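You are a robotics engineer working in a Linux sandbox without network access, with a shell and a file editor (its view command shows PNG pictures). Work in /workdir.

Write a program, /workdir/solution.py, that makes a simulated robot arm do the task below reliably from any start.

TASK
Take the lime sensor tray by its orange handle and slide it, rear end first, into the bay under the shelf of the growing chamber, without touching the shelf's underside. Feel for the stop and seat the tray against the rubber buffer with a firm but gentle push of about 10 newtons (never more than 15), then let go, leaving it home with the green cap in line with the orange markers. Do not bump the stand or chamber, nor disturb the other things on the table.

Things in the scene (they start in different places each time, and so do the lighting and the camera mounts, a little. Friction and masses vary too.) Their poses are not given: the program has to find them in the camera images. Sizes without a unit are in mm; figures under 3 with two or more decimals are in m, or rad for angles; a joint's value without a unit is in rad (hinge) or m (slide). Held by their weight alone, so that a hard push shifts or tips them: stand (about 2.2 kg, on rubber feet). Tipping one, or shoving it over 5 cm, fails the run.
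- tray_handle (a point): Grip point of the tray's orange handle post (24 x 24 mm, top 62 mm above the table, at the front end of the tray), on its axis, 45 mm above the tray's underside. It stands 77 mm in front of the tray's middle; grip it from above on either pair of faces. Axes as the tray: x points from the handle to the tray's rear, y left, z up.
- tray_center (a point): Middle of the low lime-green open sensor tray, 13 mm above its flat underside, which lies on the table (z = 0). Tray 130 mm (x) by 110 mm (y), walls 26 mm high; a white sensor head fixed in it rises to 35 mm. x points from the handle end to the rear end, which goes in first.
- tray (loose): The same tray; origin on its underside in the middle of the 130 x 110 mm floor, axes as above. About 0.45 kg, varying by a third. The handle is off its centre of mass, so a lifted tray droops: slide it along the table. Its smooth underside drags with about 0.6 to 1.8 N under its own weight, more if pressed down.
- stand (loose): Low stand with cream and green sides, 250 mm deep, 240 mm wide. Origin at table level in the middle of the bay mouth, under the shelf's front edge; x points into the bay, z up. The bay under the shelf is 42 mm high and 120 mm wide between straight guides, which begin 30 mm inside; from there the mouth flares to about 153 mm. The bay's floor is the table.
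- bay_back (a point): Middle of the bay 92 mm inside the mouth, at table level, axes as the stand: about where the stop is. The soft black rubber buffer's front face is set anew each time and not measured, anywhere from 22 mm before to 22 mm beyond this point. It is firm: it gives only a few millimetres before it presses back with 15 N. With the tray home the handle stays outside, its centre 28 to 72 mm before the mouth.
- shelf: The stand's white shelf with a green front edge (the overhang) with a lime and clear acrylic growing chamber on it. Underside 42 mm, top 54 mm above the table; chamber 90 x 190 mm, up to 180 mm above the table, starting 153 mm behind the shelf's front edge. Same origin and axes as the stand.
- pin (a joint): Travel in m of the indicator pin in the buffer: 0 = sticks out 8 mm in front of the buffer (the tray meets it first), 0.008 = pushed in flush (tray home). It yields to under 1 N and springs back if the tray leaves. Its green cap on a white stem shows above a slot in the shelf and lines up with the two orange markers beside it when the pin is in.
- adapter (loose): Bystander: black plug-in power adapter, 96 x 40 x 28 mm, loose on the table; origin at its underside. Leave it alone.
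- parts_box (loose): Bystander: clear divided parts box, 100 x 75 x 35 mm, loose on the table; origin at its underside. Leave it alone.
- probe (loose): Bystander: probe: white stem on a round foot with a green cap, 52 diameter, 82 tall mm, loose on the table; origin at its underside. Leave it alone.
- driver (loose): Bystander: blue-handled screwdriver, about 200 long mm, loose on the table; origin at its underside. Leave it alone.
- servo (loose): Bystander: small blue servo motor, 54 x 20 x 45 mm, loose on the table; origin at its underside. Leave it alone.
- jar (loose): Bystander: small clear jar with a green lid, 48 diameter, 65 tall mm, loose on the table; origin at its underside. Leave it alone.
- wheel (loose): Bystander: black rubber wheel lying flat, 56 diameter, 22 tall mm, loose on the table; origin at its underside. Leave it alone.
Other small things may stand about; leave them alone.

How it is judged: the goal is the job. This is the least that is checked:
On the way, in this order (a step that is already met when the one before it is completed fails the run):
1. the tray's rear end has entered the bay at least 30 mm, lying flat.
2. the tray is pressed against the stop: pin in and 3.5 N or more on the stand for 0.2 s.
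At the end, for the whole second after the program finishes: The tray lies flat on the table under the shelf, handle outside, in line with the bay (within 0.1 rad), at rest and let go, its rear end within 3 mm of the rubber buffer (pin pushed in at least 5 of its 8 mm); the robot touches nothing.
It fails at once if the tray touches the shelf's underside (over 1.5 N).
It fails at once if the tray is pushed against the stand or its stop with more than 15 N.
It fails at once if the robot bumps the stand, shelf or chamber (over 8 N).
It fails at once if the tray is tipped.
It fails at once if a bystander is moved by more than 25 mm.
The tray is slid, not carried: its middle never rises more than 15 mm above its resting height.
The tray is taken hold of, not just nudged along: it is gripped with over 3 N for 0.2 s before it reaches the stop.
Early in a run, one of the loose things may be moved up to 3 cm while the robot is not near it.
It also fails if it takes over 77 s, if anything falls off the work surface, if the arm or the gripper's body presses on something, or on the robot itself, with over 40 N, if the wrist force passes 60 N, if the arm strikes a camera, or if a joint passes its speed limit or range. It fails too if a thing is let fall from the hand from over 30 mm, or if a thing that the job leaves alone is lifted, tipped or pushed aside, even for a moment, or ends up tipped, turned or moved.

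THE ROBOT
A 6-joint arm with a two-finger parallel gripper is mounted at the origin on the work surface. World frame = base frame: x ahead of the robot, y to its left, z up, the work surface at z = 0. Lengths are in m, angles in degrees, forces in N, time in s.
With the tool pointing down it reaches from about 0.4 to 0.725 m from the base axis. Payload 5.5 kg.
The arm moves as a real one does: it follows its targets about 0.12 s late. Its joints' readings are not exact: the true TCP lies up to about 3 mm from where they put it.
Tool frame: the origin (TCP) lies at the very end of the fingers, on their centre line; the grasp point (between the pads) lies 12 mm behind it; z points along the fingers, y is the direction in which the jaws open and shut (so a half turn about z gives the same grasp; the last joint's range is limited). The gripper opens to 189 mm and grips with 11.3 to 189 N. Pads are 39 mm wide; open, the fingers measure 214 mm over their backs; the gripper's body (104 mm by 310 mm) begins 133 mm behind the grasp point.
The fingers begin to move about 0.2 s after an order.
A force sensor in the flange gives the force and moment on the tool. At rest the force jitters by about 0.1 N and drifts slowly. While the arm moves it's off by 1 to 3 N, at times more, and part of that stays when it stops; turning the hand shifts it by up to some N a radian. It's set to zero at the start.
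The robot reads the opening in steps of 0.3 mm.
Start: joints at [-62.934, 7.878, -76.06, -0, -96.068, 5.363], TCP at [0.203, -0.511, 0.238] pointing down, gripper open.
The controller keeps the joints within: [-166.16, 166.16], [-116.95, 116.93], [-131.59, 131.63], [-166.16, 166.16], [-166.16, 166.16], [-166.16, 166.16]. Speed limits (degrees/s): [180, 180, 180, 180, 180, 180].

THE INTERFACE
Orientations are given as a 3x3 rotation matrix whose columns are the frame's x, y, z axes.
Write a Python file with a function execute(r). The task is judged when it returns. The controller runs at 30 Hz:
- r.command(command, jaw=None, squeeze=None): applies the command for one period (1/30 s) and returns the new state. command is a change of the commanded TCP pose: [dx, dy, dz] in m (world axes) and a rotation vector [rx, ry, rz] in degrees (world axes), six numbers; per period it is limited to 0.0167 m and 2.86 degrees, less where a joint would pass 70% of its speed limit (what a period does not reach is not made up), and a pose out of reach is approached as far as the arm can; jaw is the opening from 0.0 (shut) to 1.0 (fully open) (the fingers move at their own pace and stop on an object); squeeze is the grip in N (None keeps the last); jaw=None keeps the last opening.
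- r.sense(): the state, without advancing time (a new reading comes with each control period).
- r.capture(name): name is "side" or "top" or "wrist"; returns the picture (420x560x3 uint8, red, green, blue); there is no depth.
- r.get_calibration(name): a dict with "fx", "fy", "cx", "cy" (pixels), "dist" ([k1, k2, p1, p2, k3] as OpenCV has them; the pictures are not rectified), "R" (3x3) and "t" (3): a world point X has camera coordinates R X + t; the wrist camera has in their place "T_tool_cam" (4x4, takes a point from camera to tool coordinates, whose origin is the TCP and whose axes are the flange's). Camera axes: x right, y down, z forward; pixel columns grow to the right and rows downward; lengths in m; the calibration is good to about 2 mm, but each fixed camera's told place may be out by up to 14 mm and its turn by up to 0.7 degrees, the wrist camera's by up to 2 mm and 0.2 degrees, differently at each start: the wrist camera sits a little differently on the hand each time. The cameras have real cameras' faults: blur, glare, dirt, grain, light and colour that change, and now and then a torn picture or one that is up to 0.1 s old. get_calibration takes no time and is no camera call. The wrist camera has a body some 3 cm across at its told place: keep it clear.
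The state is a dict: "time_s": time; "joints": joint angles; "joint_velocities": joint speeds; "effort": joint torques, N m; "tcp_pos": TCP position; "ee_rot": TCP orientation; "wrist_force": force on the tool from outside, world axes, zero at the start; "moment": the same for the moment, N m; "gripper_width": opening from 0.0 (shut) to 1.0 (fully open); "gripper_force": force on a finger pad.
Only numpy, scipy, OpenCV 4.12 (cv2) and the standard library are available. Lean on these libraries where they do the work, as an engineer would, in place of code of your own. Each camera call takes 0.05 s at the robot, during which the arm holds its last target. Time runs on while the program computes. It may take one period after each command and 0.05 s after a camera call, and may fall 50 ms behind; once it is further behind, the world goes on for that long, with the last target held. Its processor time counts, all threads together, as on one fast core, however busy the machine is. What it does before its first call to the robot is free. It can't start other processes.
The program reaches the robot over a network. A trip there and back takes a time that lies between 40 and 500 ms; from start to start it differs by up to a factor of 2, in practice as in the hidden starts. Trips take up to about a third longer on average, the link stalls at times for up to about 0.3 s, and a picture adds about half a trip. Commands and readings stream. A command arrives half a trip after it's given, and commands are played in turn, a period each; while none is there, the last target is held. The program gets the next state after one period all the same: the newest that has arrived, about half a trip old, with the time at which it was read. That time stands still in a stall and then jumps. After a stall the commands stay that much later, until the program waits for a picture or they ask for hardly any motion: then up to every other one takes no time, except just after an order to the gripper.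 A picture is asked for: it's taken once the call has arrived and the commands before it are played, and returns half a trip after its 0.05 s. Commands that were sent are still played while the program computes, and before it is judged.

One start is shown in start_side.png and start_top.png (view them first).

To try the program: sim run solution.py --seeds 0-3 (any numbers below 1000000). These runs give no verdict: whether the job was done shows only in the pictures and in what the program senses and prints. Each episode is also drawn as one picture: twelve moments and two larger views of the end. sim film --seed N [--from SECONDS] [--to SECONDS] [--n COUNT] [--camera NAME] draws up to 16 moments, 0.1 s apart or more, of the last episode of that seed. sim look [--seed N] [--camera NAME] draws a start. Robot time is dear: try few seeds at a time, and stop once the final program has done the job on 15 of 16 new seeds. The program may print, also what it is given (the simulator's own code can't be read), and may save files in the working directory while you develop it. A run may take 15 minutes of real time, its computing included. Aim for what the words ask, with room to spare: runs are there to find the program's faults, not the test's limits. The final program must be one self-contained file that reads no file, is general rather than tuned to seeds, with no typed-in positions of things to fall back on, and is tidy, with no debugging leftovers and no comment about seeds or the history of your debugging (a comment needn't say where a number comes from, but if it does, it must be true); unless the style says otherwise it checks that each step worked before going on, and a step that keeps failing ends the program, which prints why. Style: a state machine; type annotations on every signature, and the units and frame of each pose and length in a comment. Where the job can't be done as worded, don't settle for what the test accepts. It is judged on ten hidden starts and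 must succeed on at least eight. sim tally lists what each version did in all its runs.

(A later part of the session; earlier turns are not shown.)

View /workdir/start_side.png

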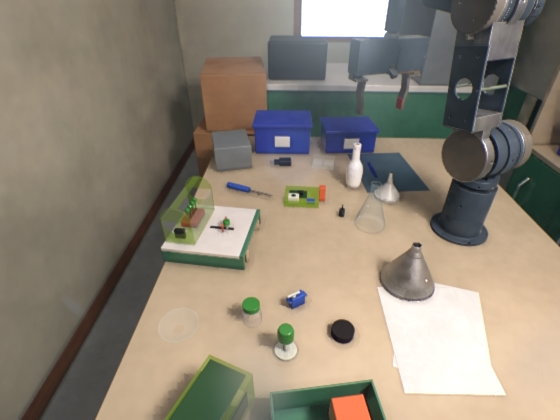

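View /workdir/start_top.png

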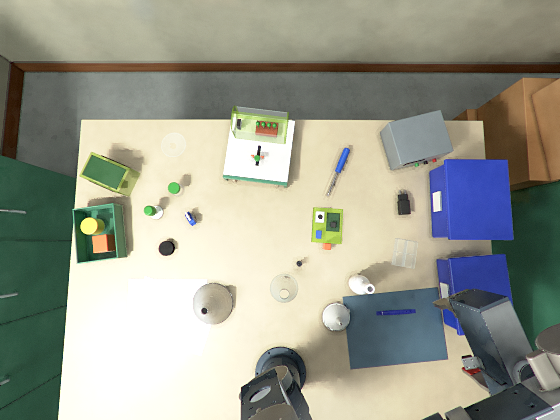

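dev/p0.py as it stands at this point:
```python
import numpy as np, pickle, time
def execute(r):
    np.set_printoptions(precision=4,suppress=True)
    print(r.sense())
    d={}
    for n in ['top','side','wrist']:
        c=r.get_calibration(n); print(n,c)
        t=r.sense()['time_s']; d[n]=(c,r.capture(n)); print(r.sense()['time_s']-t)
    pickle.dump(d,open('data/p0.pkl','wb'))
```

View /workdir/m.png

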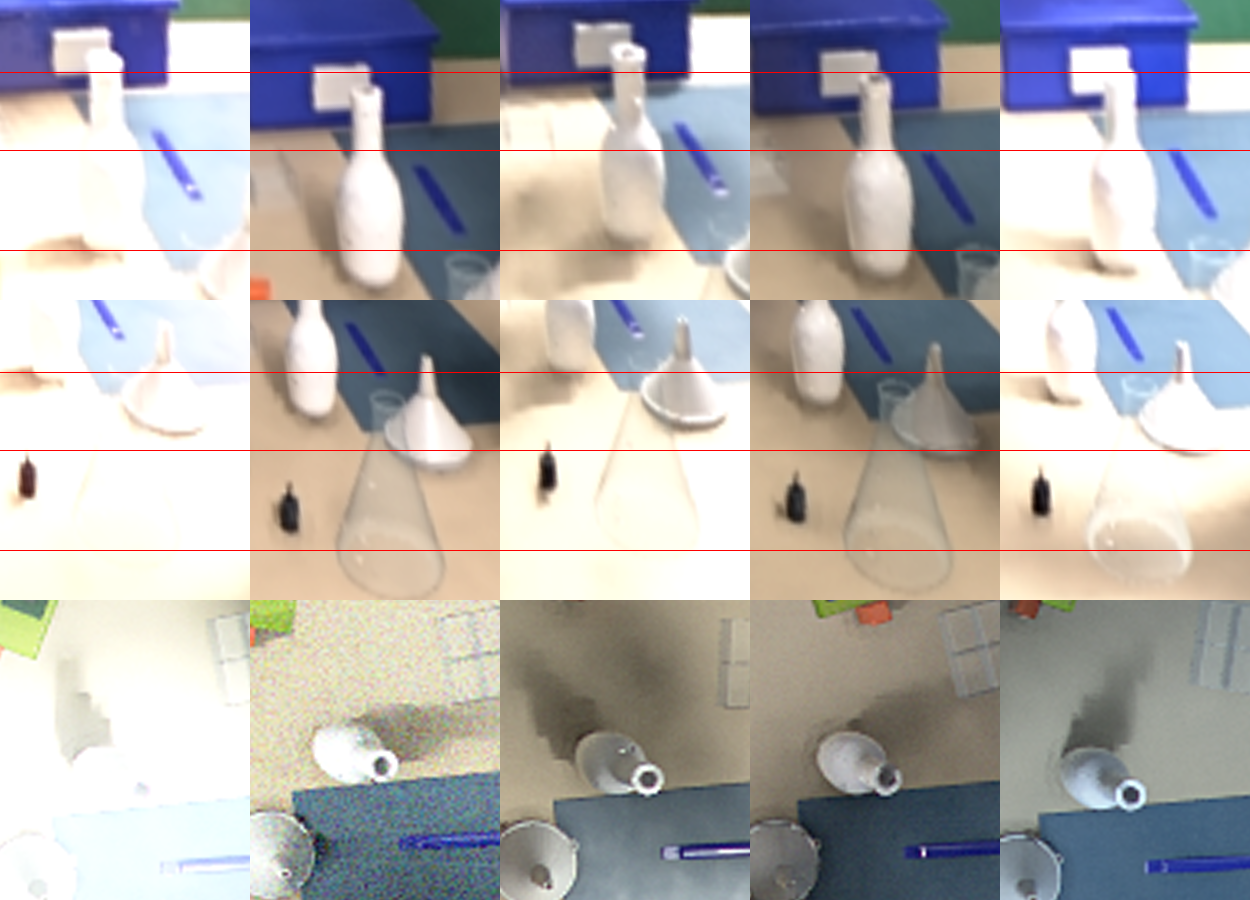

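```bash
cd /workdir; cat > dev/a_vision.py <<'E'
"""Slide the sensor tray into the bay under the growing chamber and seat it on the buffer.

Units are m, rad, N and s unless a comment says otherwise. The world frame is the robot's base
frame (z up, table at z = 0). A "pose" is [x, y, yaw] in the world frame. The tray's pose has its
origin on the handle's axis and x towards the rear end; the stand's pose has its origin in the
middle of the bay mouth and x into the bay; the hand's pose is that of the TCP, pointing down,
with the jaws opening along y.
"""
from __future__ import annotations

import itertools
from dataclasses import dataclass
from enum import Enum, auto
from typing import Any, Callable

import cv2
import numpy as np
from scipy.optimize import least_squares
from scipy.spatial.transform import Rotation

Array = np.ndarray
Box = tuple[float, float, float, float]  # x min, x max, y min, y max: m, in a thing's own frame

# Tray: m, tray frame.
TRAY_FRONT, TRAY_REAR, TRAY_HALF_WIDTH = 0.012, 0.142, 0.055
RIM_Z, HANDLE_Z, HANDLE_WIDTH = 0.026, 0.062, 0.024
TRAY_BOX: Box = (TRAY_FRONT, TRAY_REAR, -TRAY_HALF_WIDTH, TRAY_HALF_WIDTH)
HANDLE_BOX: Box = (-0.012, 0.012, -0.012, 0.012)
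FINGERS_BOX: Box = (-0.020, 0.020, -0.028, 0.028)  # the fingers, shut on the handle

# Stand: m, stand frame.
SHELF_Z, CAP_Z = 0.054, 0.076
STAND_BOX: Box = (0.0, 0.250, -0.120, 0.120)
STRIP_BOX: Box = (0.0, 0.012, -0.120, 0.120)  # the shelf's green front edge
SLOT_BOX: Box = (0.058, 0.136, -0.006, 0.006)
STOP_NEAREST, STOP_FARTHEST = 0.070, 0.114  # range of the buffer's face along x


class StepFailed(Exception):
    """A step did not work; the message says why."""


# ---------------------------------------------------------------- plane geometry

def to_world(pose: Array, points: Array) -> Array:
    """Points (..., 2), m, from the frame of `pose` to the world frame."""
    c, s = np.cos(pose[2]), np.sin(pose[2])
    return np.asarray(points) @ np.array([[c, s], [-s, c]]) + pose[:2]


def to_local(pose: Array, points: Array) -> Array:
    """Points (..., 2), m, from the world frame to the frame of `pose`."""
    c, s = np.cos(pose[2]), np.sin(pose[2])
    return (np.asarray(points) - pose[:2]) @ np.array([[c, -s], [s, c]])


def compose(pose: Array, local: Array | tuple[float, float, float]) -> Array:
    """World pose of `local` (m, m, rad), which is given in the frame of `pose`."""
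    return np.r_[to_world(pose, local[:2]), pose[2] + local[2]]


def relative(pose: Array, other: Array) -> Array:
    """The world pose `other` in the frame of `pose` (m, m, rad)."""
    return np.r_[to_local(pose, other[:2]), other[2] - pose[2]]


def box_distance(box: Box, x: Array, y: Array) -> Array:
    """Signed distance (m, negative inside) from `box` to points given in the box's frame."""
    dx = np.maximum(box[0] - x, x - box[1])
    dy = np.maximum(box[2] - y, y - box[3])
    return np.hypot(np.maximum(dx, 0), np.maximum(dy, 0)) + np.minimum(np.maximum(dx, dy), 0)


def grid(box: Box, step: float) -> tuple[Array, Array]:
    """x and y (m, the box's frame) of a raster over `box`; rows run along x, columns along y."""
    xs = box[0] + step * np.arange(round((box[1] - box[0]) / step) + 1)
    ys = box[2] + step * np.arange(round((box[3] - box[2]) / step) + 1)
    return tuple(np.meshgrid(xs, ys, indexing="ij"))


# ---------------------------------------------------------------- vision

class View:
    """One undistorted picture, as colour features that can be laid onto any level plane."""

    def __init__(self, picture: Array, calibration: dict[str, Any], state: dict[str, Any]) -> None:
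        k = np.array([[calibration["fx"], 0, calibration["cx"]],
                      [0, calibration["fy"], calibration["cy"]], [0, 0, 1]])
        if "T_tool_cam" in calibration:
            tool = np.eye(4)
            tool[:3, :3], tool[:3, 3] = state["ee_rot"], state["tcp_pos"]
            extrinsic = np.linalg.inv(tool @ calibration["T_tool_cam"])[:3]
        else:
            extrinsic = np.c_[calibration["R"], calibration["t"]]
        self.projection = k @ extrinsic  # world point (m) to pixel
        maps = cv2.initUndistortRectifyMap(k, np.asarray(calibration["dist"]), None, k,
                                           picture.shape[1::-1], cv2.CV_16SC2)
        rgb = cv2.remap(cv2.medianBlur(picture, 3), *maps, cv2.INTER_LINEAR,
                        borderMode=cv2.BORDER_REPLICATE).astype(np.float32) + 8
        red, green, blue = cv2.split(rgb)
        total = red + green + blue
        self.features = {"green": green / total, "orange": (red - green) / total,
                         "dark": -np.log(total)}

    def plane(self, feature: str, pose: Array, box: Box, z: float, step: float,
              outside: float | None = None) -> Array:
        """`feature` on grid(box, step) in the frame of `pose`, at world height `z` (m).

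        What lies outside the picture is filled with `outside`, or else with the nearest pixel.
        """
        c, s = np.cos(pose[2]) * step, np.sin(pose[2]) * step
        x, y = to_world(pose, (box[0], box[2]))
        homography = self.projection @ np.array([[-s, c, x], [c, s, y], [0, 0, z], [0, 0, 1]])
        size = (round((box[3] - box[2]) / step) + 1, round((box[1] - box[0]) / step) + 1)
        border = cv2.BORDER_REPLICATE if outside is None else cv2.BORDER_CONSTANT
        return cv2.warpPerspective(self.features[feature], homography, size,
                                   flags=cv2.INTER_LINEAR | cv2.WARP_INVERSE_MAP,
                                   borderMode=border, borderValue=outside or 0.0)


@dataclass(frozen=True)
class Patch:
    """A level rectangle that stands out from its surroundings by one colour feature."""
    feature: str
    box: Box  # m, the thing's frame
    z: float  # m above the table


@dataclass(frozen=True)
class Model:
    """What a thing looks like: its outline gives its pose, its mark tells it from look-alikes."""
    name: str
    outline: Patch
    mark: Patch


TRAY = Model("tray", Patch("green", TRAY_BOX, RIM_Z), Patch("orange", HANDLE_BOX, HANDLE_Z))
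STAND = Model("stand", Patch("green", STRIP_BOX, SHELF_Z), Patch("dark", SLOT_BOX, SHELF_Z))


def match(view: View, model: Model, centre: Array, span: tuple[float, float, float]) -> Array:
    """Rough world pose by template matching, within +-`span` (m, m, rad) of the pose `centre`."""
    step, rim = 0.004, 0.020  # m: raster step, and surroundings included in a template
    yaws = np.linspace(-span[2], span[2], 2 * int(np.ceil(span[2] / 0.08)) + 1)
    places = grid((-span[0], span[0], -span[1], span[1]), step)
    scores = np.ones((len(yaws), *places[0].shape), np.float32)
    for patch in (model.outline, model.mark):
        middle = np.reshape(patch.box, (2, 2)).mean(axis=1)
        half = np.diff(np.reshape(patch.box, (2, 2))).ravel() / 2
        reach = step * np.ceil((np.hypot(*middle) + np.hypot(*(half + rim))) / step)
        x, y = span[0] + reach, span[1] + reach
        scene = view.plane(patch.feature, centre, (-x, x, -y, y), patch.z, step)
        window = np.stack(grid((-reach, reach, -reach, reach), step), axis=-1)
        for score, yaw in zip(scores, yaws):
            local = to_local(np.array([0, 0, yaw]), window)
            distance = box_distance(patch.box, local[..., 0], local[..., 1])
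            inside = np.clip(0.5 - distance / step, 0, 1)
            around = (distance < rim) * (1 - inside)
            template = (inside / inside.sum() - around / around.sum()).astype(np.float32)
            score *= np.maximum(cv2.matchTemplate(scene, template, cv2.TM_CCORR), 0)
    k, i, j = np.unravel_index(scores.argmax(), scores.shape)
    return compose(centre, (places[0][i, j], places[1][i, j], yaws[k]))


def edge_points(view: View, patch: Patch, pose: Array, search: float) -> Array:
    """Points on the patch's edges, sought within `search` (m) of where `pose` puts them.

    Rows are x, y (m, world), the axis the edge faces along (0 or 1) and its side (0 or 1).
    """
    step, chunk = 0.0005, 16  # m per sample; samples averaged along an edge
    found = []
    for axis, side in itertools.product((0, 1), (0, 1)):
        box = np.reshape(patch.box, (2, 2)).copy()
        box[axis] = box[axis, side] + np.array([-search, search])
        box[1 - axis] += (0.002, -0.002)
        band = view.plane(patch.feature, pose, tuple(box.ravel()), patch.z, step, np.nan)
        band = band if axis == 0 else band.T
        count = band.shape[1] // chunk
        profiles = band[:, :count * chunk].reshape(-1, count, chunk).mean(axis=2)
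        slopes = np.gradient(cv2.GaussianBlur(profiles, (1, 7), 1.5), axis=0) * (1 - 2 * side)
        for n, slope in enumerate(np.nan_to_num(slopes).T):
            peak = slope.argmax()
            if 0 < peak < len(slope) - 1 and slope[peak] > 0.002:
                before, at, after = slope[peak - 1:peak + 2]
                point = box[:, 0].copy()
                point[axis] += step * (peak + 0.5 * (before - after) / (before - 2 * at + after))
                point[1 - axis] += step * chunk * (n + 0.5)
                found.append([*to_world(pose, point), axis, side])
    return np.array(found).reshape(-1, 4)


def refine(view: View, model: Model, pose: Array, tolerance: float = 0.001) -> Array:
    """World pose fitted to the outline's edges, which must agree with it to `tolerance` (m)."""
    box = np.reshape(model.outline.box, (2, 2))

    def misfit(guess: Array, points: Array) -> Array:
        """Distances (m) from the edges; guess is a pose and how far (m) blur swells the outline."""
        axis, side = points[:, 2].astype(int), points[:, 3].astype(int)
        across = to_local(guess, points[:, :2])[np.arange(len(points)), axis]
        return across - box[axis, side] - guess[3] * (2 * side - 1)

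    for search in (0.009, 0.005, 0.004):
        points = edge_points(view, model.outline, pose, search)
        if len(points) < 20:
            raise StepFailed(f"the {model.name}'s outline is not visible")
        fit = least_squares(misfit, np.r_[pose, 0.0], args=(points,), loss="soft_l1",
                            f_scale=tolerance / 3, x_scale=(1e-3, 1e-3, 1e-2, 1e-3))
        pose = fit.x[:3]
    agree = np.abs(fit.fun) < tolerance
    facing_y = points[:, 2] == 1
    DBG.append((model.name,len(points),agree.sum(),(agree&facing_y).sum(),round(fit.x[3]*1e3,2),round(np.median(np.abs(fit.fun))*1e3,2)))
    if agree.sum() < 25 or not (agree & facing_y).any() or abs(fit.x[3]) > 2.5 * tolerance:
        raise StepFailed(f"what was seen does not have the {model.name}'s outline")
    return pose


def indicator(view: View, stand: Array) -> tuple[float, float]:
    """x (m, stand frame) of the green cap's middle and of the orange markers' middle."""
    step = 0.0005  # m
    box = (0.045, 0.145, -0.025, 0.025)
    x, y = grid(box, step)

    def middle(feature: str, columns: Array) -> float:
        """Centroid (m along x) of the feature's peak within the given columns."""
        profile = view.plane(feature, stand, box, CAP_Z, step)[:, columns].mean(axis=1)
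        profile -= np.median(profile)
        if profile.max() < 0.025:
            raise StepFailed("the cap or its markers are not visible")
        weight = np.maximum(profile - 0.4 * profile.max(), 0)
        return float(weight @ x[:, 0] / weight.sum())

    return middle("green", np.abs(y[0]) < 0.006), middle("orange", np.abs(y[0]) > 0.014)


def obstacles(view: View, tray: Array, stand: Array) -> Array:
    """Points (n, 2; m, world) where a wrist picture with open jaws shows an edge on the table."""
    step, cell = 0.002, 0.008  # m: raster step, and spacing of the points returned
    smooth = cv2.GaussianBlur(view.features["dark"], (0, 0), 0.8)
    contrast = cv2.morphologyEx(smooth, cv2.MORPH_GRADIENT, np.ones((5, 5), np.uint8))
    contrast[355:], contrast[220:, :130], contrast[220:, 395:] = 0, 0, 0  # the hand itself, pixels
    view.features["contrast"] = contrast
    low = np.minimum(tray[:2], stand[:2]) - 0.2
    high = np.maximum(tray[:2], stand[:2]) + 0.2
    box = (low[0], high[0], low[1], high[1])
    seen = view.plane("contrast", np.zeros(3), box, 0.005, step, 0.0) > 0.4
    points = np.stack(grid(box, step), axis=-1)[seen]
    points = np.unique(np.round(points / cell), axis=0) * cell
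    in_tray, in_stand = to_local(tray, points).T, to_local(stand, points).T
    known = ((box_distance(TRAY_BOX, *in_tray) < 0.014) | (box_distance(STAND_BOX, *in_stand) < 0.03)
             | (box_distance(HANDLE_BOX, *in_tray) < 0.03))
    return points[~known]

DBG=[]
E
cat > dev/t1.py <<'E'
import sys,pickle,glob,time;sys.path.insert(0,'dev')
from a_vision import *
np.set_printoptions(precision=4,suppress=True,linewidth=200)
def tr(f):
    try: return f()
    except StepFailed as e: return str(e)
ims=[]
for f in sorted(glob.glob('data/s_*')):
    cal,shots,log=pickle.load(open(f,'rb'));print(f)
    V=[View(im,cal[n],s) for n,im,s in shots]
    t=time.process_time()
    T=match(V[0],TRAY,np.array([.56,0,0]),(.2,.6,.9));S=match(V[0],STAND,np.array([.56,0,0]),(.2,.6,.6))
    print('top',T,S,time.process_time()-t,tr(lambda:refine(V[0],STAND,S,.003)),DBG[-1])
    for i in (2,3): 
        t=time.process_time();T2=refine(V[i],TRAY,match(V[i],TRAY,T,(.06,.06,.3)));print(' tray',T2,DBG[-1],time.process_time()-t)
    for i in (5,6): 
        S2=tr(lambda:refine(V[i],STAND,match(V[i],STAND,S,(.06,.06,.2))));print(' stand',S2,DBG[-1],np.array(indicator(V[i],S2)))
    o=[]
    for i in (2,3,4):
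        P=obstacles(V[i],T2,S2);im=shots[i][1][...,::-1].copy()
        for p in P:
            u=V[i].projection@np.r_[p,.005,1];cv2.circle(im,(int(u[0]/u[2]),int(u[1]/u[2])),1,(255,0,255),-1)
        o.append(im)
    ims.append(np.vstack(o))
cv2.imwrite('m.png',np.hstack(ims[:4]))
cal=pickle.load(open('data/p0.pkl','rb'))['top'][0]
for i in list(range(1,7))+list(range(9,33)):
    v=View(cv2.imread(f'pics/look_{i}.png')[...,::-1].copy(),cal,None)
    T=match(v,TRAY,np.array([.56,0,0]),(.2,.6,.9));S=match(v,STAND,np.array([.56,0,0]),(.2,.6,.6))
    print(i,T,S,tr(lambda:refine(v,STAND,S,.003)),np.array(DBG[-1][1:]))
E
python3 dev/t1.py
```

View /workdir/m.png

```text
data/s_12268.pkl
top [ 0.448 -0.148 -0.375] [ 0.632  0.12  -0.15 ] 0.07648877200000004 [ 0.6318  0.1252 -0.1844] ('stand', 60, np.int64(60), np.int64(2), np.float64(-0.44), np.float64(0.49))
 tray [ 0.4624 -0.1742 -0.373 ] ('tray', 56, np.int64(56), np.int64(30), np.float64(0.01), np.float64(0.24)) 0.036347438000000176
 tray [ 0.4623 -0.1738 -0.3736] ('tray', 56, np.int64(56), np.int64(30), np.float64(-0.18), np.float64(0.08)) 0.03938552999999989
 stand [ 0.6426  0.1231 -0.1936] ('stand', 60, np.int64(60), np.int64(2), np.float64(-0.01), np.float64(0.04)) [0.1    0.1086]
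 stand [ 0.6428  0.1235 -0.1936] ('stand', 60, np.int64(60), np.int64(2), np.float64(0.04), np.float64(0.03)) [0.1005 0.1089]
data/s_17060.pkl
top [ 0.464 -0.156 -0.225] [0.668 0.12  0.075] 0.07771919800000004 [0.6666 0.1184 0.1077] ('stand', 58, np.int64(58), np.int64(2), np.float64(0.3), np.float64(0.74))
 tray [ 0.4363 -0.1467 -0.1822] ('tray', 56, np.int64(54), np.int64(30), np.float64(0.08), np.float64(0.34)) 0.03798884499999966
 tray [ 0.4362 -0.1466 -0.183 ] ('tray', 56, np.int64(56), np.int64(30), np.float64(0.17), np.float64(0.23)) 0.03766721899999981
Traceback (most recent call last):
  File "/workdir/dev/t1.py", line 17, in <module>
    S2=tr(lambda:refine(V[i],STAND,match(V[i],STAND,S,(.06,.06,.2))));print(' stand',S2,DBG[-1],np.array(indicator(V[i],S2)))
                                                                                                         ~~~~~~~~~^^^^^^^^^
  File "/workdir/dev/a_vision.py", line 232, in indicator
    return middle("green", np.abs(y[0]) < 0.006), middle("orange", np.abs(y[0]) > 0.014)
           ~~~~~~^^^^^^^^^^^^^^^^^^^^^^^^^^^^^^^
  File "/workdir/dev/a_vision.py", line 225, in middle
    profile = view.plane(feature, stand, box, CAP_Z, step)[:, columns].mean(axis=1)
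              ~~~~~~~~~~^^^^^^^^^^^^^^^^^^^^^^^^^^^^^^^^^^
  File "/workdir/dev/a_vision.py", line 111, in plane
    c, s = np.cos(pose[2]) * step, np.sin(pose[2]) * step
           ~~~~~~^^^^^^^^^
TypeError: ufunc 'cos' not supported for the input types, and the inputs could not be safely coerced to any supported types according to the casting rule ''safe''
```

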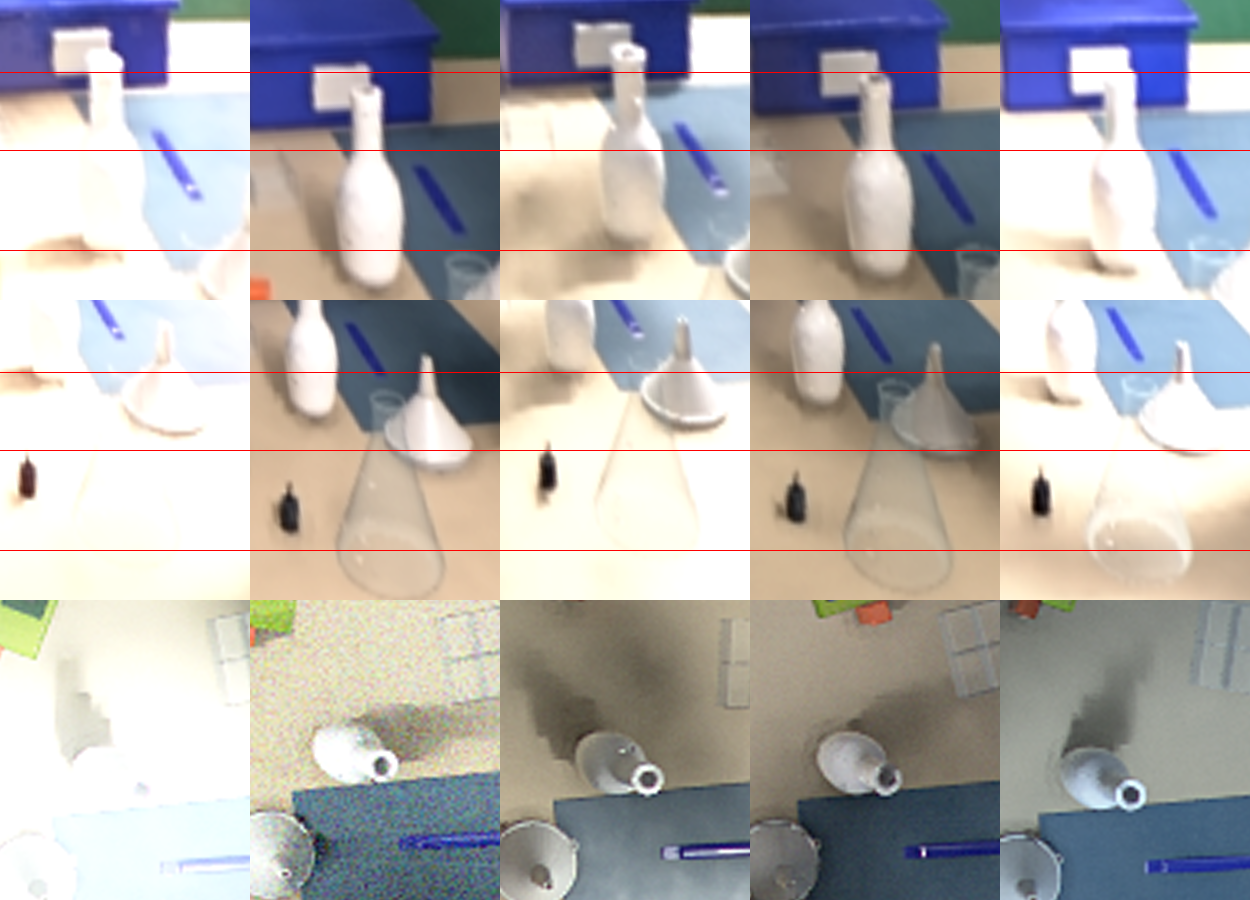

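```bash
cd /workdir; sed -i 's/S2=tr(lambda:refine(V\[i\],STAND,match(V\[i\],STAND,S,(.06,.06,.2))));print(.*$/M=match(V[i],STAND,S,(.06,.06,.2));S2=tr(lambda:refine(V[i],STAND,M));print(" stand",M,S2,DBG[-1],tr(lambda:np.array(indicator(V[i],M if isinstance(S2,str) else S2))));S2=M if isinstance(S2,str) else S2/' dev/t1.py; python3 dev/t1.py | sed 's/np.[a-z]*64//g'
```

View /workdir/m.png

```text
data/s_12268.pkl
top [ 0.448 -0.148 -0.375] [ 0.632  0.12  -0.15 ] 0.08181440300000009 [ 0.6318  0.1252 -0.1844] ('stand', 60, (60), (2), (-0.44), (0.49))
 tray [ 0.4624 -0.1742 -0.373 ] ('tray', 56, (56), (30), (0.01), (0.24)) 0.04133003099999999
 tray [ 0.4623 -0.1738 -0.3736] ('tray', 56, (56), (30), (-0.18), (0.08)) 0.04147506999999995
 stand [ 0.6451  0.1261 -0.2167] [ 0.6426  0.1231 -0.1936] ('stand', 60, (60), (2), (-0.01), (0.04)) [0.1    0.1086]
 stand [ 0.6451  0.1261 -0.2167] [ 0.6428  0.1235 -0.1936] ('stand', 60, (60), (2), (0.04), (0.03)) [0.1005 0.1089]
data/s_17060.pkl
top [ 0.464 -0.156 -0.225] [0.668 0.12  0.075] 0.08090679699999992 [0.6666 0.1184 0.1077] ('stand', 58, (58), (2), (0.3), (0.74))
 tray [ 0.4363 -0.1467 -0.1822] ('tray', 56, (54), (30), (0.08), (0.34)) 0.03946389100000003
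 tray [ 0.4362 -0.1466 -0.183 ] ('tray', 56, (56), (30), (0.17), (0.23)) 0.03808504299999993
 stand [0.649  0.1065 0.1417] what was seen does not have the stand's outline ('stand', 60, (58), (0), (0.05), (0.04)) [0.0986 0.1064]
 stand [0.649  0.1065 0.1417] [0.6504 0.1097 0.1086] ('stand', 60, (60), (2), (0.08), (0.03)) [0.0966 0.1048]
data/s_61881.pkl
top [ 0.512 -0.244 -0.15 ] [0.66  0.168 0.15 ] 0.07645982799999995 [0.6616 0.1715 0.1115] ('stand', 60, (60), (2), (-0.39), (0.76))
 tray [ 0.5055 -0.2227 -0.1327] ('tray', 56, (56), (30), (-0.07), (0.13)) 0.03953916700000004
 tray [ 0.506  -0.2227 -0.1328] ('tray', 56, (56), (30), (-0.01), (0.08)) 0.037380412000000085
 stand [0.6548 0.1753 0.15  ] [0.6558 0.1785 0.109 ] ('stand', 60, (60), (2), (0.01), (0.03)) [0.0916 0.0996]
 stand [0.6548 0.1753 0.15  ] what was seen does not have the stand's outline ('stand', 60, (58), (0), (0.04), (0.03)) [0.094  0.1016]
data/s_72501.pkl
top [ 0.484 -0.3    0.3  ] [ 0.696  0.096 -0.15 ] 0.07899191800000027 [ 0.696   0.0947 -0.1461] ('stand', 60, (59), (2), (-0.36), (0.56))
 tray [ 0.4847 -0.3065  0.3391] ('tray', 56, (56), (30), (-0.28), (0.05)) 0.04322823299999978
 tray [ 0.485  -0.3067  0.3389] ('tray', 56, (56), (30), (-0.22), (0.09)) 0.03878897100000023
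 stand [ 0.6814  0.1063 -0.15  ] [ 0.679   0.1041 -0.1438] ('stand', 60, (60), (2), (-0.07), (0.03)) [0.0777 0.0851]
 stand [ 0.6814  0.1063 -0.15  ] [ 0.6792  0.1041 -0.144 ] ('stand', 60, (60), (2), (-0.07), (0.06)) [0.0786 0.0853]
data/s_780.pkl
top [ 0.496 -0.192 -0.375] [0.652 0.1   0.075] 0.08295035700000009 [0.6534 0.1006 0.0743] ('stand', 60, (60), (2), (-1.26), (0.87))
 tray [ 0.4803 -0.2008 -0.3377] ('tray', 56, (56), (30), (-0.0), (0.07)) 0.03627153500000002
 tray [ 0.4808 -0.2012 -0.3376] ('tray', 56, (56), (30), (0.09), (0.06)) 0.03831935399999997
 stand [0.6643 0.0969 0.075 ] [0.6639 0.0962 0.079 ] ('stand', 60, (60), (2), (0.03), (0.09)) [0.1031 0.1112]
 stand [0.6643 0.0969 0.075 ] what was seen does not have the stand's outline ('stand', 60, (58), (0), (0.02), (0.08)) [0.1036 0.1114]
1 [ 0.48 -0.22 -0.3 ] [ 0.492 -0.224 -0.3  ] the stand's outline is not visible [60.   58.    0.    0.02  0.08]
2 [ 0.476 -0.236 -0.075] [0.668 0.168 0.15 ] [0.6706 0.1645 0.1831] [59.   59.    2.   -0.05  0.58]
3 [ 0.488 -0.2   -0.   ] [0.676 0.164 0.075] [0.6781 0.1633 0.0973] [60.   60.    2.   -0.44  0.8 ]
4 [ 0.476 -0.236 -0.375] [0.672 0.064 0.   ] [ 0.6716  0.0631 -0.0128] [60.   60.    2.   -0.52  0.05]
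5 [ 0.492 -0.232 -0.375] [ 0.696  0.104 -0.225] [ 0.6963  0.1036 -0.193 ] [59.   59.    1.   -0.42  0.54]
6 [ 0.472 -0.212 -0.45 ] [ 0.7    0.152 -0.075] [ 0.7013  0.1536 -0.0869] [60.   60.    2.   -0.12  0.81]
9 [ 0.508 -0.308  0.3  ] [0.66  0.156 0.15 ] [0.6612 0.1535 0.1753] [60.   60.    2.   -0.43  0.75]
10 [ 0.472 -0.228  0.3  ] [ 0.688  0.14  -0.15 ] [ 0.6893  0.1374 -0.1458] [59.   59.    2.   -0.47  0.71]
11 [ 0.512 -0.224 -0.15 ] [0.676 0.18  0.075] [0.6743 0.1811 0.073 ] [60.   60.    2.   -0.35  0.89]
12 [ 0.46  -0.168 -0.15 ] [0.656 0.1   0.15 ] [0.6541 0.1035 0.1224] [60.   60.    2.    0.12  0.7 ]
13 [ 0.508 -0.288  0.3  ] [ 0.728  0.088 -0.15 ] [ 0.7272  0.0907 -0.1822] [60.   60.    2.   -0.45  0.64]
14 [ 0.468 -0.164 -0.45 ] [ 0.648  0.096 -0.15 ] the stand's outline is not visible [60.   60.    2.   -0.45  0.64]
15 [ 0.48  -0.232 -0.375] [ 0.664  0.172 -0.15 ] [ 0.6646  0.172  -0.1513] [60.   59.    2.   -0.08  0.71]
16 [ 0.476 -0.144 -0.525] [ 0.704  0.148 -0.075] [ 0.7024  0.1498 -0.0997] [59.   59.    2.    0.27  0.99]
17 [ 0.516 -0.236  0.15 ] [0.72  0.104 0.15 ] [0.7181 0.1051 0.1135] [59.   59.    2.   -0.22  0.81]
18 [0.52  0.584 0.375] [ 0.7    0.136 -0.225] [ 0.701  0.131 -0.215] [60.   60.    2.   -0.21  0.56]
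19 [0.476 0.572 0.375] [ 0.664  0.096 -0.075] [ 0.6645  0.0893 -0.0518] [59.   59.    1.   -0.05  0.95]
20 [ 0.468 -0.272  0.075] [ 0.704  0.06  -0.075] [ 0.7056  0.0606 -0.0853] [60.   60.    2.   -0.26  0.86]
21 [ 0.5   -0.196 -0.375] [ 0.712  0.06  -0.15 ] [ 0.7125  0.0598 -0.1549] [60.   60.    2.   -0.9   0.61]
22 [ 0.468 -0.196 -0.   ] [ 0.664  0.168 -0.15 ] [ 0.6658  0.1735 -0.1861] [60.   60.    2.   -0.24  0.66]
23 [ 0.5   -0.308  0.45 ] [0.676 0.124 0.   ] [ 0.676   0.1243 -0.0126] [60.   60.    2.   -0.38  0.05]
24 [ 0.496 -0.132 -0.375] [ 0.68   0.144 -0.15 ] [ 0.6823  0.1454 -0.1635] [60.   60.    2.   -0.05  0.79]
25 [ 0.492 -0.216  0.3  ] [0.672 0.068 0.075] [0.6713 0.0698 0.0593] [60.   59.    2.   -0.6   0.78]
26 [0.528 0.6   0.3  ] [0.692 0.132 0.15 ] [0.6929 0.1288 0.1523] [60.   60.    2.   -0.31  0.73]
27 [ 0.492 -0.212 -0.45 ] [0.664 0.08  0.   ] [ 0.6654  0.0845 -0.029 ] [60.   60.    2.    0.15  0.88]
28 [0.504 0.592 0.375] [ 0.672  0.068 -0.075] [ 0.6719  0.0634 -0.0441] [59.   59.    2.   -0.8   0.94]
29 [ 0.52  -0.208 -0.375] [0.684 0.072 0.075] [0.6843 0.0758 0.0526] [60.   59.    2.   -1.24  0.83]
30 [ 0.516 -0.296  0.3  ] [ 0.7    0.044 -0.075] [ 0.7005  0.0452 -0.0776] [60.   60.    2.   -0.89  0.79]
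31 [0.492 0.58  0.3  ] [ 0.684  0.144 -0.225] [ 0.6847  0.1387 -0.2077] [59.   59.    2.   -0.22  0.58]
32 [ 0.464 -0.312 -0.15 ] [ 0.648  0.1   -0.075] [ 0.6466  0.0993 -0.0792] [60.   60.    2.   -0.28  0.72]
```

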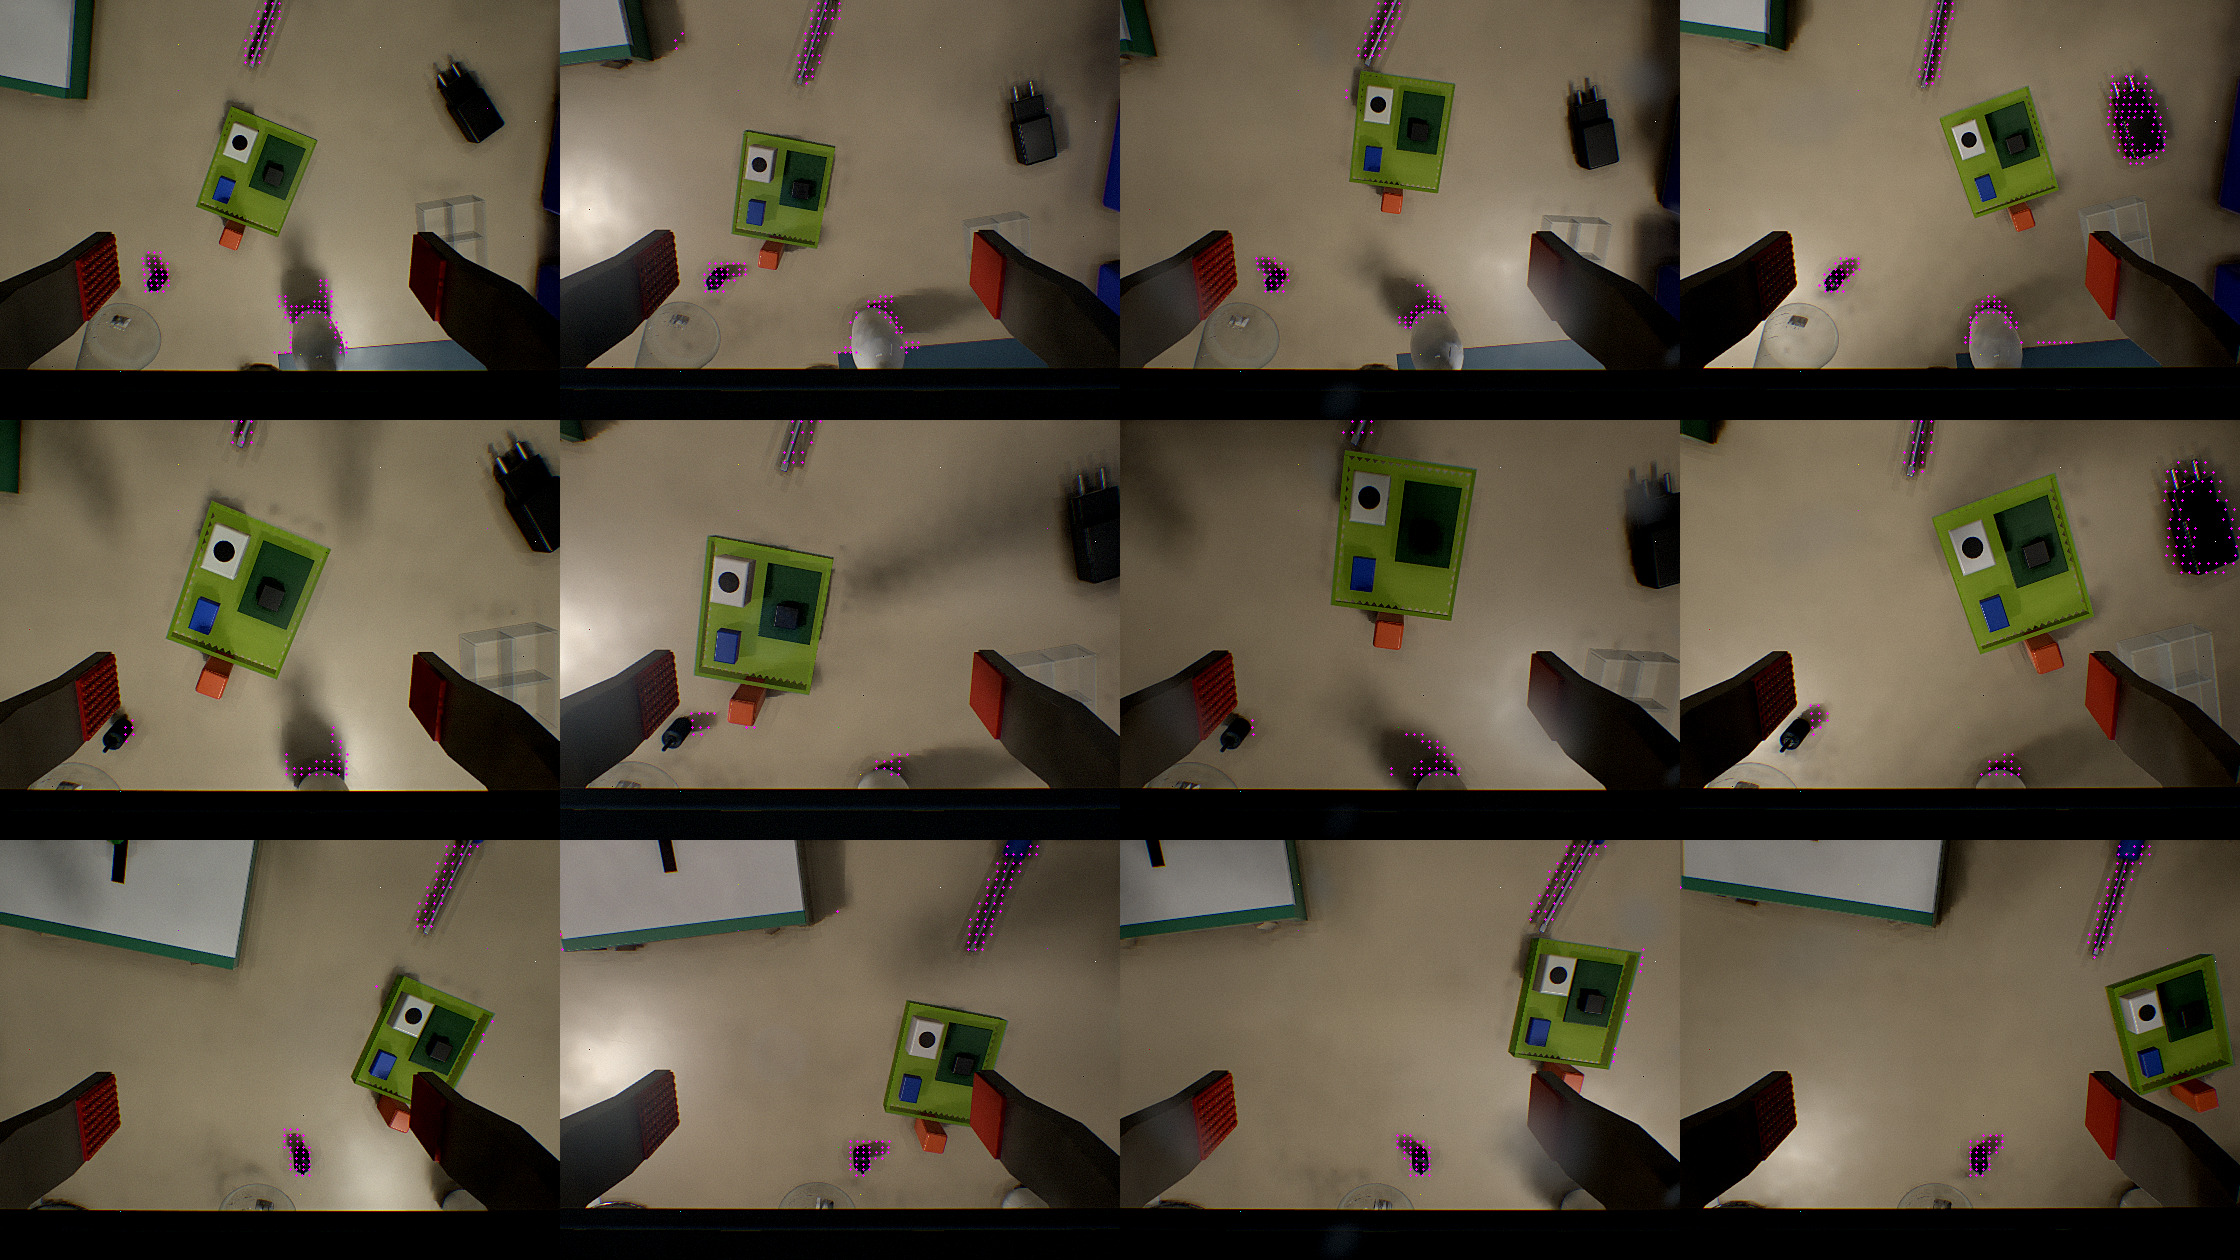

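```bash
cd /workdir; python3 - <<'E'
s=open('dev/a_vision.py').read()
def rep(a,b):
    global s
    assert a in s,a
    s=s.replace(a,b)
rep('''self.features = {"green": green / total, "orange": (red - green) / total,
                         "dark": -np.log(total)}''','''self.features = {"lime": (green - blue) / total, "green": (green - red) / total,
                         "orange": (red - green) / total, "dark": -np.log(total)}''')
rep('Patch("green", TRAY_BOX','Patch("lime", TRAY_BOX')
rep('''            around = (distance < rim) * (1 - inside)
            template = (inside / inside.sum() - around / around.sum()).astype(np.float32)
            score *= np.maximum(cv2.matchTemplate(scene, template, cv2.TM_CCORR), 0)
''','''            likeness = cv2.matchTemplate(scene, inside.astype(np.float32), cv2.TM_CCOEFF_NORMED,
                                         mask=(distance < rim).astype(np.uint8))
            score *= np.where((likeness > 0) & (likeness <= 1), likeness, 0)
    k, i, j = np.unravel_index(scores.argmax(), scores.shape)
    DBG2.append((scores.max(),scores,i,j))
    if scores[k, i, j] < 0.1:
        raise StepFailed(f"the {model.name} was not found")
''')
rep('''    k, i, j = np.unravel_index(scores.argmax(), scores.shape)
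    return''','    return')
rep("step, chunk = 0.0005, 16","step, chunk = 0.0005, 8")
rep("slope[peak] > 0.002","slope[peak] > 0.001")
rep('"""Distances (m) from the edges; guess is a pose and how far (m) blur swells the outline."""','"""Distances from the edges in tolerances; `guess` is a pose and the blur\'s spread (m)."""')
rep("return across - box[axis, side] - guess[3] * (2 * side - 1)","return (across - box[axis, side] - guess[3] * (2 * side - 1)) / tolerance")
rep("f_scale=tolerance / 3","f_scale=0.3")
rep("np.abs(fit.fun) < tolerance","np.abs(fit.fun) < 1")
rep("np.median(np.abs(fit.fun))*1e3","np.median(np.abs(fit.fun))")
rep("len(points) < 20","len(points) < 40")
rep("agree.sum() < 25 or not (agree & facing_y).any()","agree.sum() < 50 or (agree & facing_y).sum() < 2")
rep("DBG=[]","DBG=[];DBG2=[]")
open('dev/a_vision.py','w').write(s)
E
cat >> dev/t1.py <<'E'
    for sc,S_,i,j in DBG2[-2:]:
        m=S_.max(0).copy();m[max(0,i-15):i+16,max(0,j-15):j+16]=0;print('      ',round(sc,2),round(m.max(),2),end='')
    print()
print(np.array([d[0] for d in DBG2[:30]]))
E
python3 dev/t1.py | sed 's/np.[a-z]*64//g'
```

```text
data/s_12268.pkl
top [ 0.448 -0.148 -0.375] [ 0.632  0.12  -0.15 ] 2.246417078 [ 0.6316  0.1238 -0.1852] ('stand', 122, (122), (4), (-0.46), (0.23))
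 tray [ 0.4624 -0.1743 -0.3725] ('tray', 114, (113), (62), (-0.06), (0.28)) 0.1620531070000002
 tray [ 0.4623 -0.1739 -0.3734] ('tray', 114, (114), (62), (-0.3), (0.09)) 0.1618258250000002
 stand [ 0.6451  0.1261 -0.2167] [ 0.6426  0.1232 -0.1934] ('stand', 122, (122), (4), (-0.01), (0.06)) [0.1    0.1087]
 stand [ 0.6451  0.1261 -0.2167] [ 0.6427  0.1235 -0.1934] ('stand', 122, (121), (3), (0.04), (0.03)) [0.1005 0.1089]
data/s_17060.pkl
top [ 0.464 -0.156 -0.225] [0.668 0.12  0.075] 2.221958873 [0.6666 0.1184 0.1061] ('stand', 122, (122), (4), (0.32), (0.31))
 tray [ 0.4364 -0.1468 -0.1824] ('tray', 114, (105), (62), (0.01), (0.4)) 0.15772063399999947
 tray [ 0.4363 -0.1467 -0.1833] ('tray', 114, (113), (62), (0.13), (0.26)) 0.15797806899999944
 stand [0.649  0.1065 0.1417] what was seen does not have the stand's outline ('stand', 122, (118), (0), (0.06), (0.11)) [0.0984 0.1064]
 stand [0.649  0.1065 0.1417] what was seen does not have the stand's outline ('stand', 122, (118), (0), (0.08), (0.07)) [0.0984 0.1064]
data/s_61881.pkl
top [ 0.512 -0.244 -0.15 ] [0.664 0.168 0.15 ] 2.2448009740000003 [0.6616 0.1712 0.1107] ('stand', 122, (122), (4), (-0.44), (0.27))
 tray [ 0.5054 -0.2227 -0.1324] ('tray', 114, (114), (62), (-0.17), (0.14)) 0.16845378899999908
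 tray [ 0.5059 -0.2227 -0.1325] ('tray', 114, (114), (62), (-0.12), (0.1)) 0.16963601299999986
 stand [0.6577 0.1832 0.0833] what was seen does not have the stand's outline ('stand', 122, (118), (0), (0.03), (0.1)) [0.0893 0.0973]
 stand [0.6577 0.1832 0.0833] what was seen does not have the stand's outline ('stand', 122, (118), (0), (0.06), (0.06)) [0.0903 0.0977]
data/s_72501.pkl
top [ 0.484 -0.3    0.3  ] [ 0.696  0.092 -0.15 ] 2.228039882999999 [ 0.6959  0.0946 -0.1466] ('stand', 122, (122), (4), (-0.34), (0.25))
 tray [ 0.4846 -0.3064  0.3391] ('tray', 114, (114), (62), (-0.38), (0.05)) 0.15969325500000053
 tray [ 0.485  -0.3066  0.3388] ('tray', 114, (114), (62), (-0.3), (0.09)) 0.156158177
 stand [ 0.682   0.1063 -0.15  ] [ 0.679   0.1041 -0.1435] ('stand', 122, (122), (4), (-0.03), (0.07)) [0.0776 0.085 ]
 stand [ 0.682   0.1063 -0.15  ] what was seen does not have the stand's outline ('stand', 122, (119), (1), (-0.02), (0.07)) [0.0762 0.0828]
data/s_780.pkl
top [ 0.492 -0.196 -0.3  ] [0.652 0.1   0.075] 2.1774112409999997 [0.6533 0.1001 0.0745] ('stand', 122, (122), (4), (-1.16), (0.29))
 tray [ 0.4802 -0.2008 -0.3377] ('tray', 114, (114), (62), (-0.11), (0.08)) 0.16064766599999913
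 tray [ 0.4807 -0.2012 -0.3376] ('tray', 114, (114), (62), (-0.03), (0.07)) 0.16991319499999946
 stand [0.6643 0.0969 0.075 ] what was seen does not have the stand's outline ('stand', 122, (118), (0), (0.07), (0.13)) [0.103  0.1108]
 stand [0.6643 0.0969 0.075 ] what was seen does not have the stand's outline ('stand', 122, (118), (0), (0.05), (0.1)) [0.1038 0.1114]
1 [ 0.48 -0.22 -0.3 ] [0.672 0.136 0.   ] [0.6701 0.1345 0.0308] [122.   122.     4.     0.46   0.3 ]
       0.4 0.18       0.48 0.21
2 [ 0.476 -0.236 -0.075] [0.672 0.16  0.225] [0.6706 0.164  0.1833] [122.   122.     4.    -0.11   0.27]
       0.44 0.17       0.66 0.24
3 [ 0.488 -0.2   -0.   ] [0.676 0.164 0.075] [0.678  0.1632 0.0978] [122.   122.     4.    -0.47   0.34]
       0.44 0.15       0.61 0.22
4 [ 0.472 -0.236 -0.375] [0.672 0.064 0.   ] [ 0.6716  0.0632 -0.0123] [122.   121.     4.    -0.51   0.02]
       0.46 0.29       0.7 0.22
5 [ 0.492 -0.232 -0.375] [ 0.696  0.104 -0.225] [ 0.6959  0.1015 -0.1926] [122.   122.     4.    -0.65   0.27]
       0.46 0.19       0.72 0.27
6 [ 0.472 -0.212 -0.45 ] [ 0.7    0.152 -0.075] [ 0.7013  0.1536 -0.0861] [122.   122.     4.    -0.07   0.27]
       0.4 0.17       0.73 0.22
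9 [ 0.508 -0.308  0.3  ] [0.66  0.156 0.15 ] [0.6616 0.1521 0.1729] [122.   121.     4.    -0.6    0.32]
       0.42 0.15       0.7 0.3
10 [ 0.472 -0.228  0.3  ] [ 0.688  0.14  -0.15 ] [ 0.6894  0.1378 -0.1461] [122.   122.     4.    -0.53   0.29]
       0.45 0.16       0.72 0.28
11 [ 0.512 -0.224 -0.15 ] [0.676 0.18  0.075] [0.6745 0.1792 0.0733] [122.   122.     4.    -0.46   0.28]
       0.45 0.17       0.77 0.24
12 [ 0.46  -0.168 -0.15 ] [0.656 0.1   0.15 ] [0.654  0.1033 0.1199] [122.   122.     4.     0.15   0.28]
       0.45 0.19       0.69 0.24
13 [ 0.504 -0.288  0.3  ] [ 0.728  0.088 -0.15 ] [ 0.7271  0.0907 -0.182 ] [122.   121.     4.    -0.42   0.24]
       0.41 0.22       0.69 0.28
14 [ 0.464 -0.168 -0.375] [ 0.648  0.096 -0.15 ] [ 0.6489  0.0981 -0.193 ] [122.   122.     4.    -0.65   0.23]
       0.43 0.19       0.69 0.3
15 [ 0.48  -0.232 -0.375] [ 0.664  0.172 -0.15 ] [ 0.6647  0.172  -0.153 ] [122.   121.     4.    -0.15   0.26]
       0.45 0.21       0.73 0.24
16 [ 0.472 -0.144 -0.525] [ 0.704  0.148 -0.075] [ 0.7025  0.1501 -0.0986] [122.   120.     4.     0.07   0.34]
       0.46 0.16       0.68 0.22
17 [ 0.512 -0.236  0.15 ] [0.72  0.104 0.15 ] [0.7181 0.1053 0.1114] [122.   121.     4.    -0.28   0.3 ]
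       0.39 0.16       0.62 0.23
18 [ 0.5  -0.28 -0.15] [ 0.704  0.136 -0.225] [ 0.7011  0.1309 -0.2146] [122.   122.     4.    -0.36   0.22]
       0.39 0.21       0.66 0.3
19 [ 0.496 -0.34   0.375] [ 0.664  0.096 -0.075] [ 0.6646  0.0922 -0.0513] [122.   122.     4.    -0.19   0.3 ]
       0.4 0.17       0.69 0.23
20 [ 0.468 -0.272  0.075] [ 0.704  0.06  -0.075] [ 0.7056  0.0613 -0.0837] [122.   122.     4.    -0.27   0.3 ]
       0.45 0.15       0.72 0.24
21 [ 0.5   -0.196 -0.3  ] [ 0.712  0.056 -0.15 ] [ 0.7122  0.0591 -0.1547] [122.   122.     4.    -0.81   0.24]
       0.43 0.23       0.76 0.29
22 [ 0.468 -0.196 -0.   ] [ 0.668  0.176 -0.225] [ 0.6653  0.1713 -0.1868] [122.   122.     4.    -0.14   0.23]
       0.45 0.24       0.66 0.26
23 [ 0.5   -0.308  0.45 ] [0.676 0.124 0.   ] [ 0.6759  0.1236 -0.0127] [122.   122.     4.    -0.45   0.02]
       0.43 0.16       0.82 0.24
24 [ 0.496 -0.132 -0.375] [ 0.684  0.144 -0.15 ] [ 0.6826  0.1454 -0.1615] [122.   122.     4.    -0.33   0.25]
       0.49 0.16       0.71 0.29
25 [ 0.492 -0.216  0.3  ] [0.672 0.068 0.075] [0.6714 0.0698 0.0585] [122.   119.     4.    -0.6    0.26]
       0.45 0.2       0.77 0.29
26 [ 0.5   -0.212  0.225] [0.692 0.132 0.15 ] [0.6928 0.13   0.1545] [122.   122.     4.    -0.46   0.29]
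       0.45 0.23       0.65 0.29
27 [ 0.492 -0.212 -0.45 ] [0.664 0.08  0.   ] [ 0.6654  0.0848 -0.0302] [122.   122.     4.     0.11   0.3 ]
       0.5 0.2       0.64 0.23
28 [ 0.48  -0.296  0.3  ] [ 0.672  0.068 -0.075] [ 0.6719  0.0635 -0.0436] [122.   121.     4.    -1.03   0.28]
       0.41 0.17       0.67 0.24
29 [ 0.52  -0.208 -0.375] [0.684 0.076 0.075] [0.6841 0.0773 0.0504] [122.   120.     4.    -1.27   0.27]
       0.47 0.17       0.71 0.25
30 [ 0.516 -0.296  0.3  ] [ 0.7    0.044 -0.075] [ 0.7005  0.0451 -0.076 ] [122.   120.     4.    -0.96   0.29]
       0.45 0.17       0.74 0.25
31 [ 0.444 -0.3    0.375] [ 0.684  0.144 -0.225] [ 0.6847  0.1389 -0.2077] [122.   122.     4.    -0.33   0.24]
       0.41 0.18       0.67 0.27
32 [ 0.464 -0.312 -0.15 ] [ 0.648  0.1   -0.075] [ 0.6465  0.098  -0.0809] [122.   121.     4.    -0.34   0.27]
       0.41 0.19       0.75 0.24
[0.4146 0.7039 0.3786 0.3324 0.6783 0.5748 0.4192 0.7252 0.3666 0.3212 0.6304 0.6628 0.4348 0.6779 0.4433 0.4244 0.6307 0.5625 0.4123 0.7554 0.4492 0.3879 0.696  0.6926 0.4253 0.7831 0.4243 0.4052
 0.7722 0.764 ]
```

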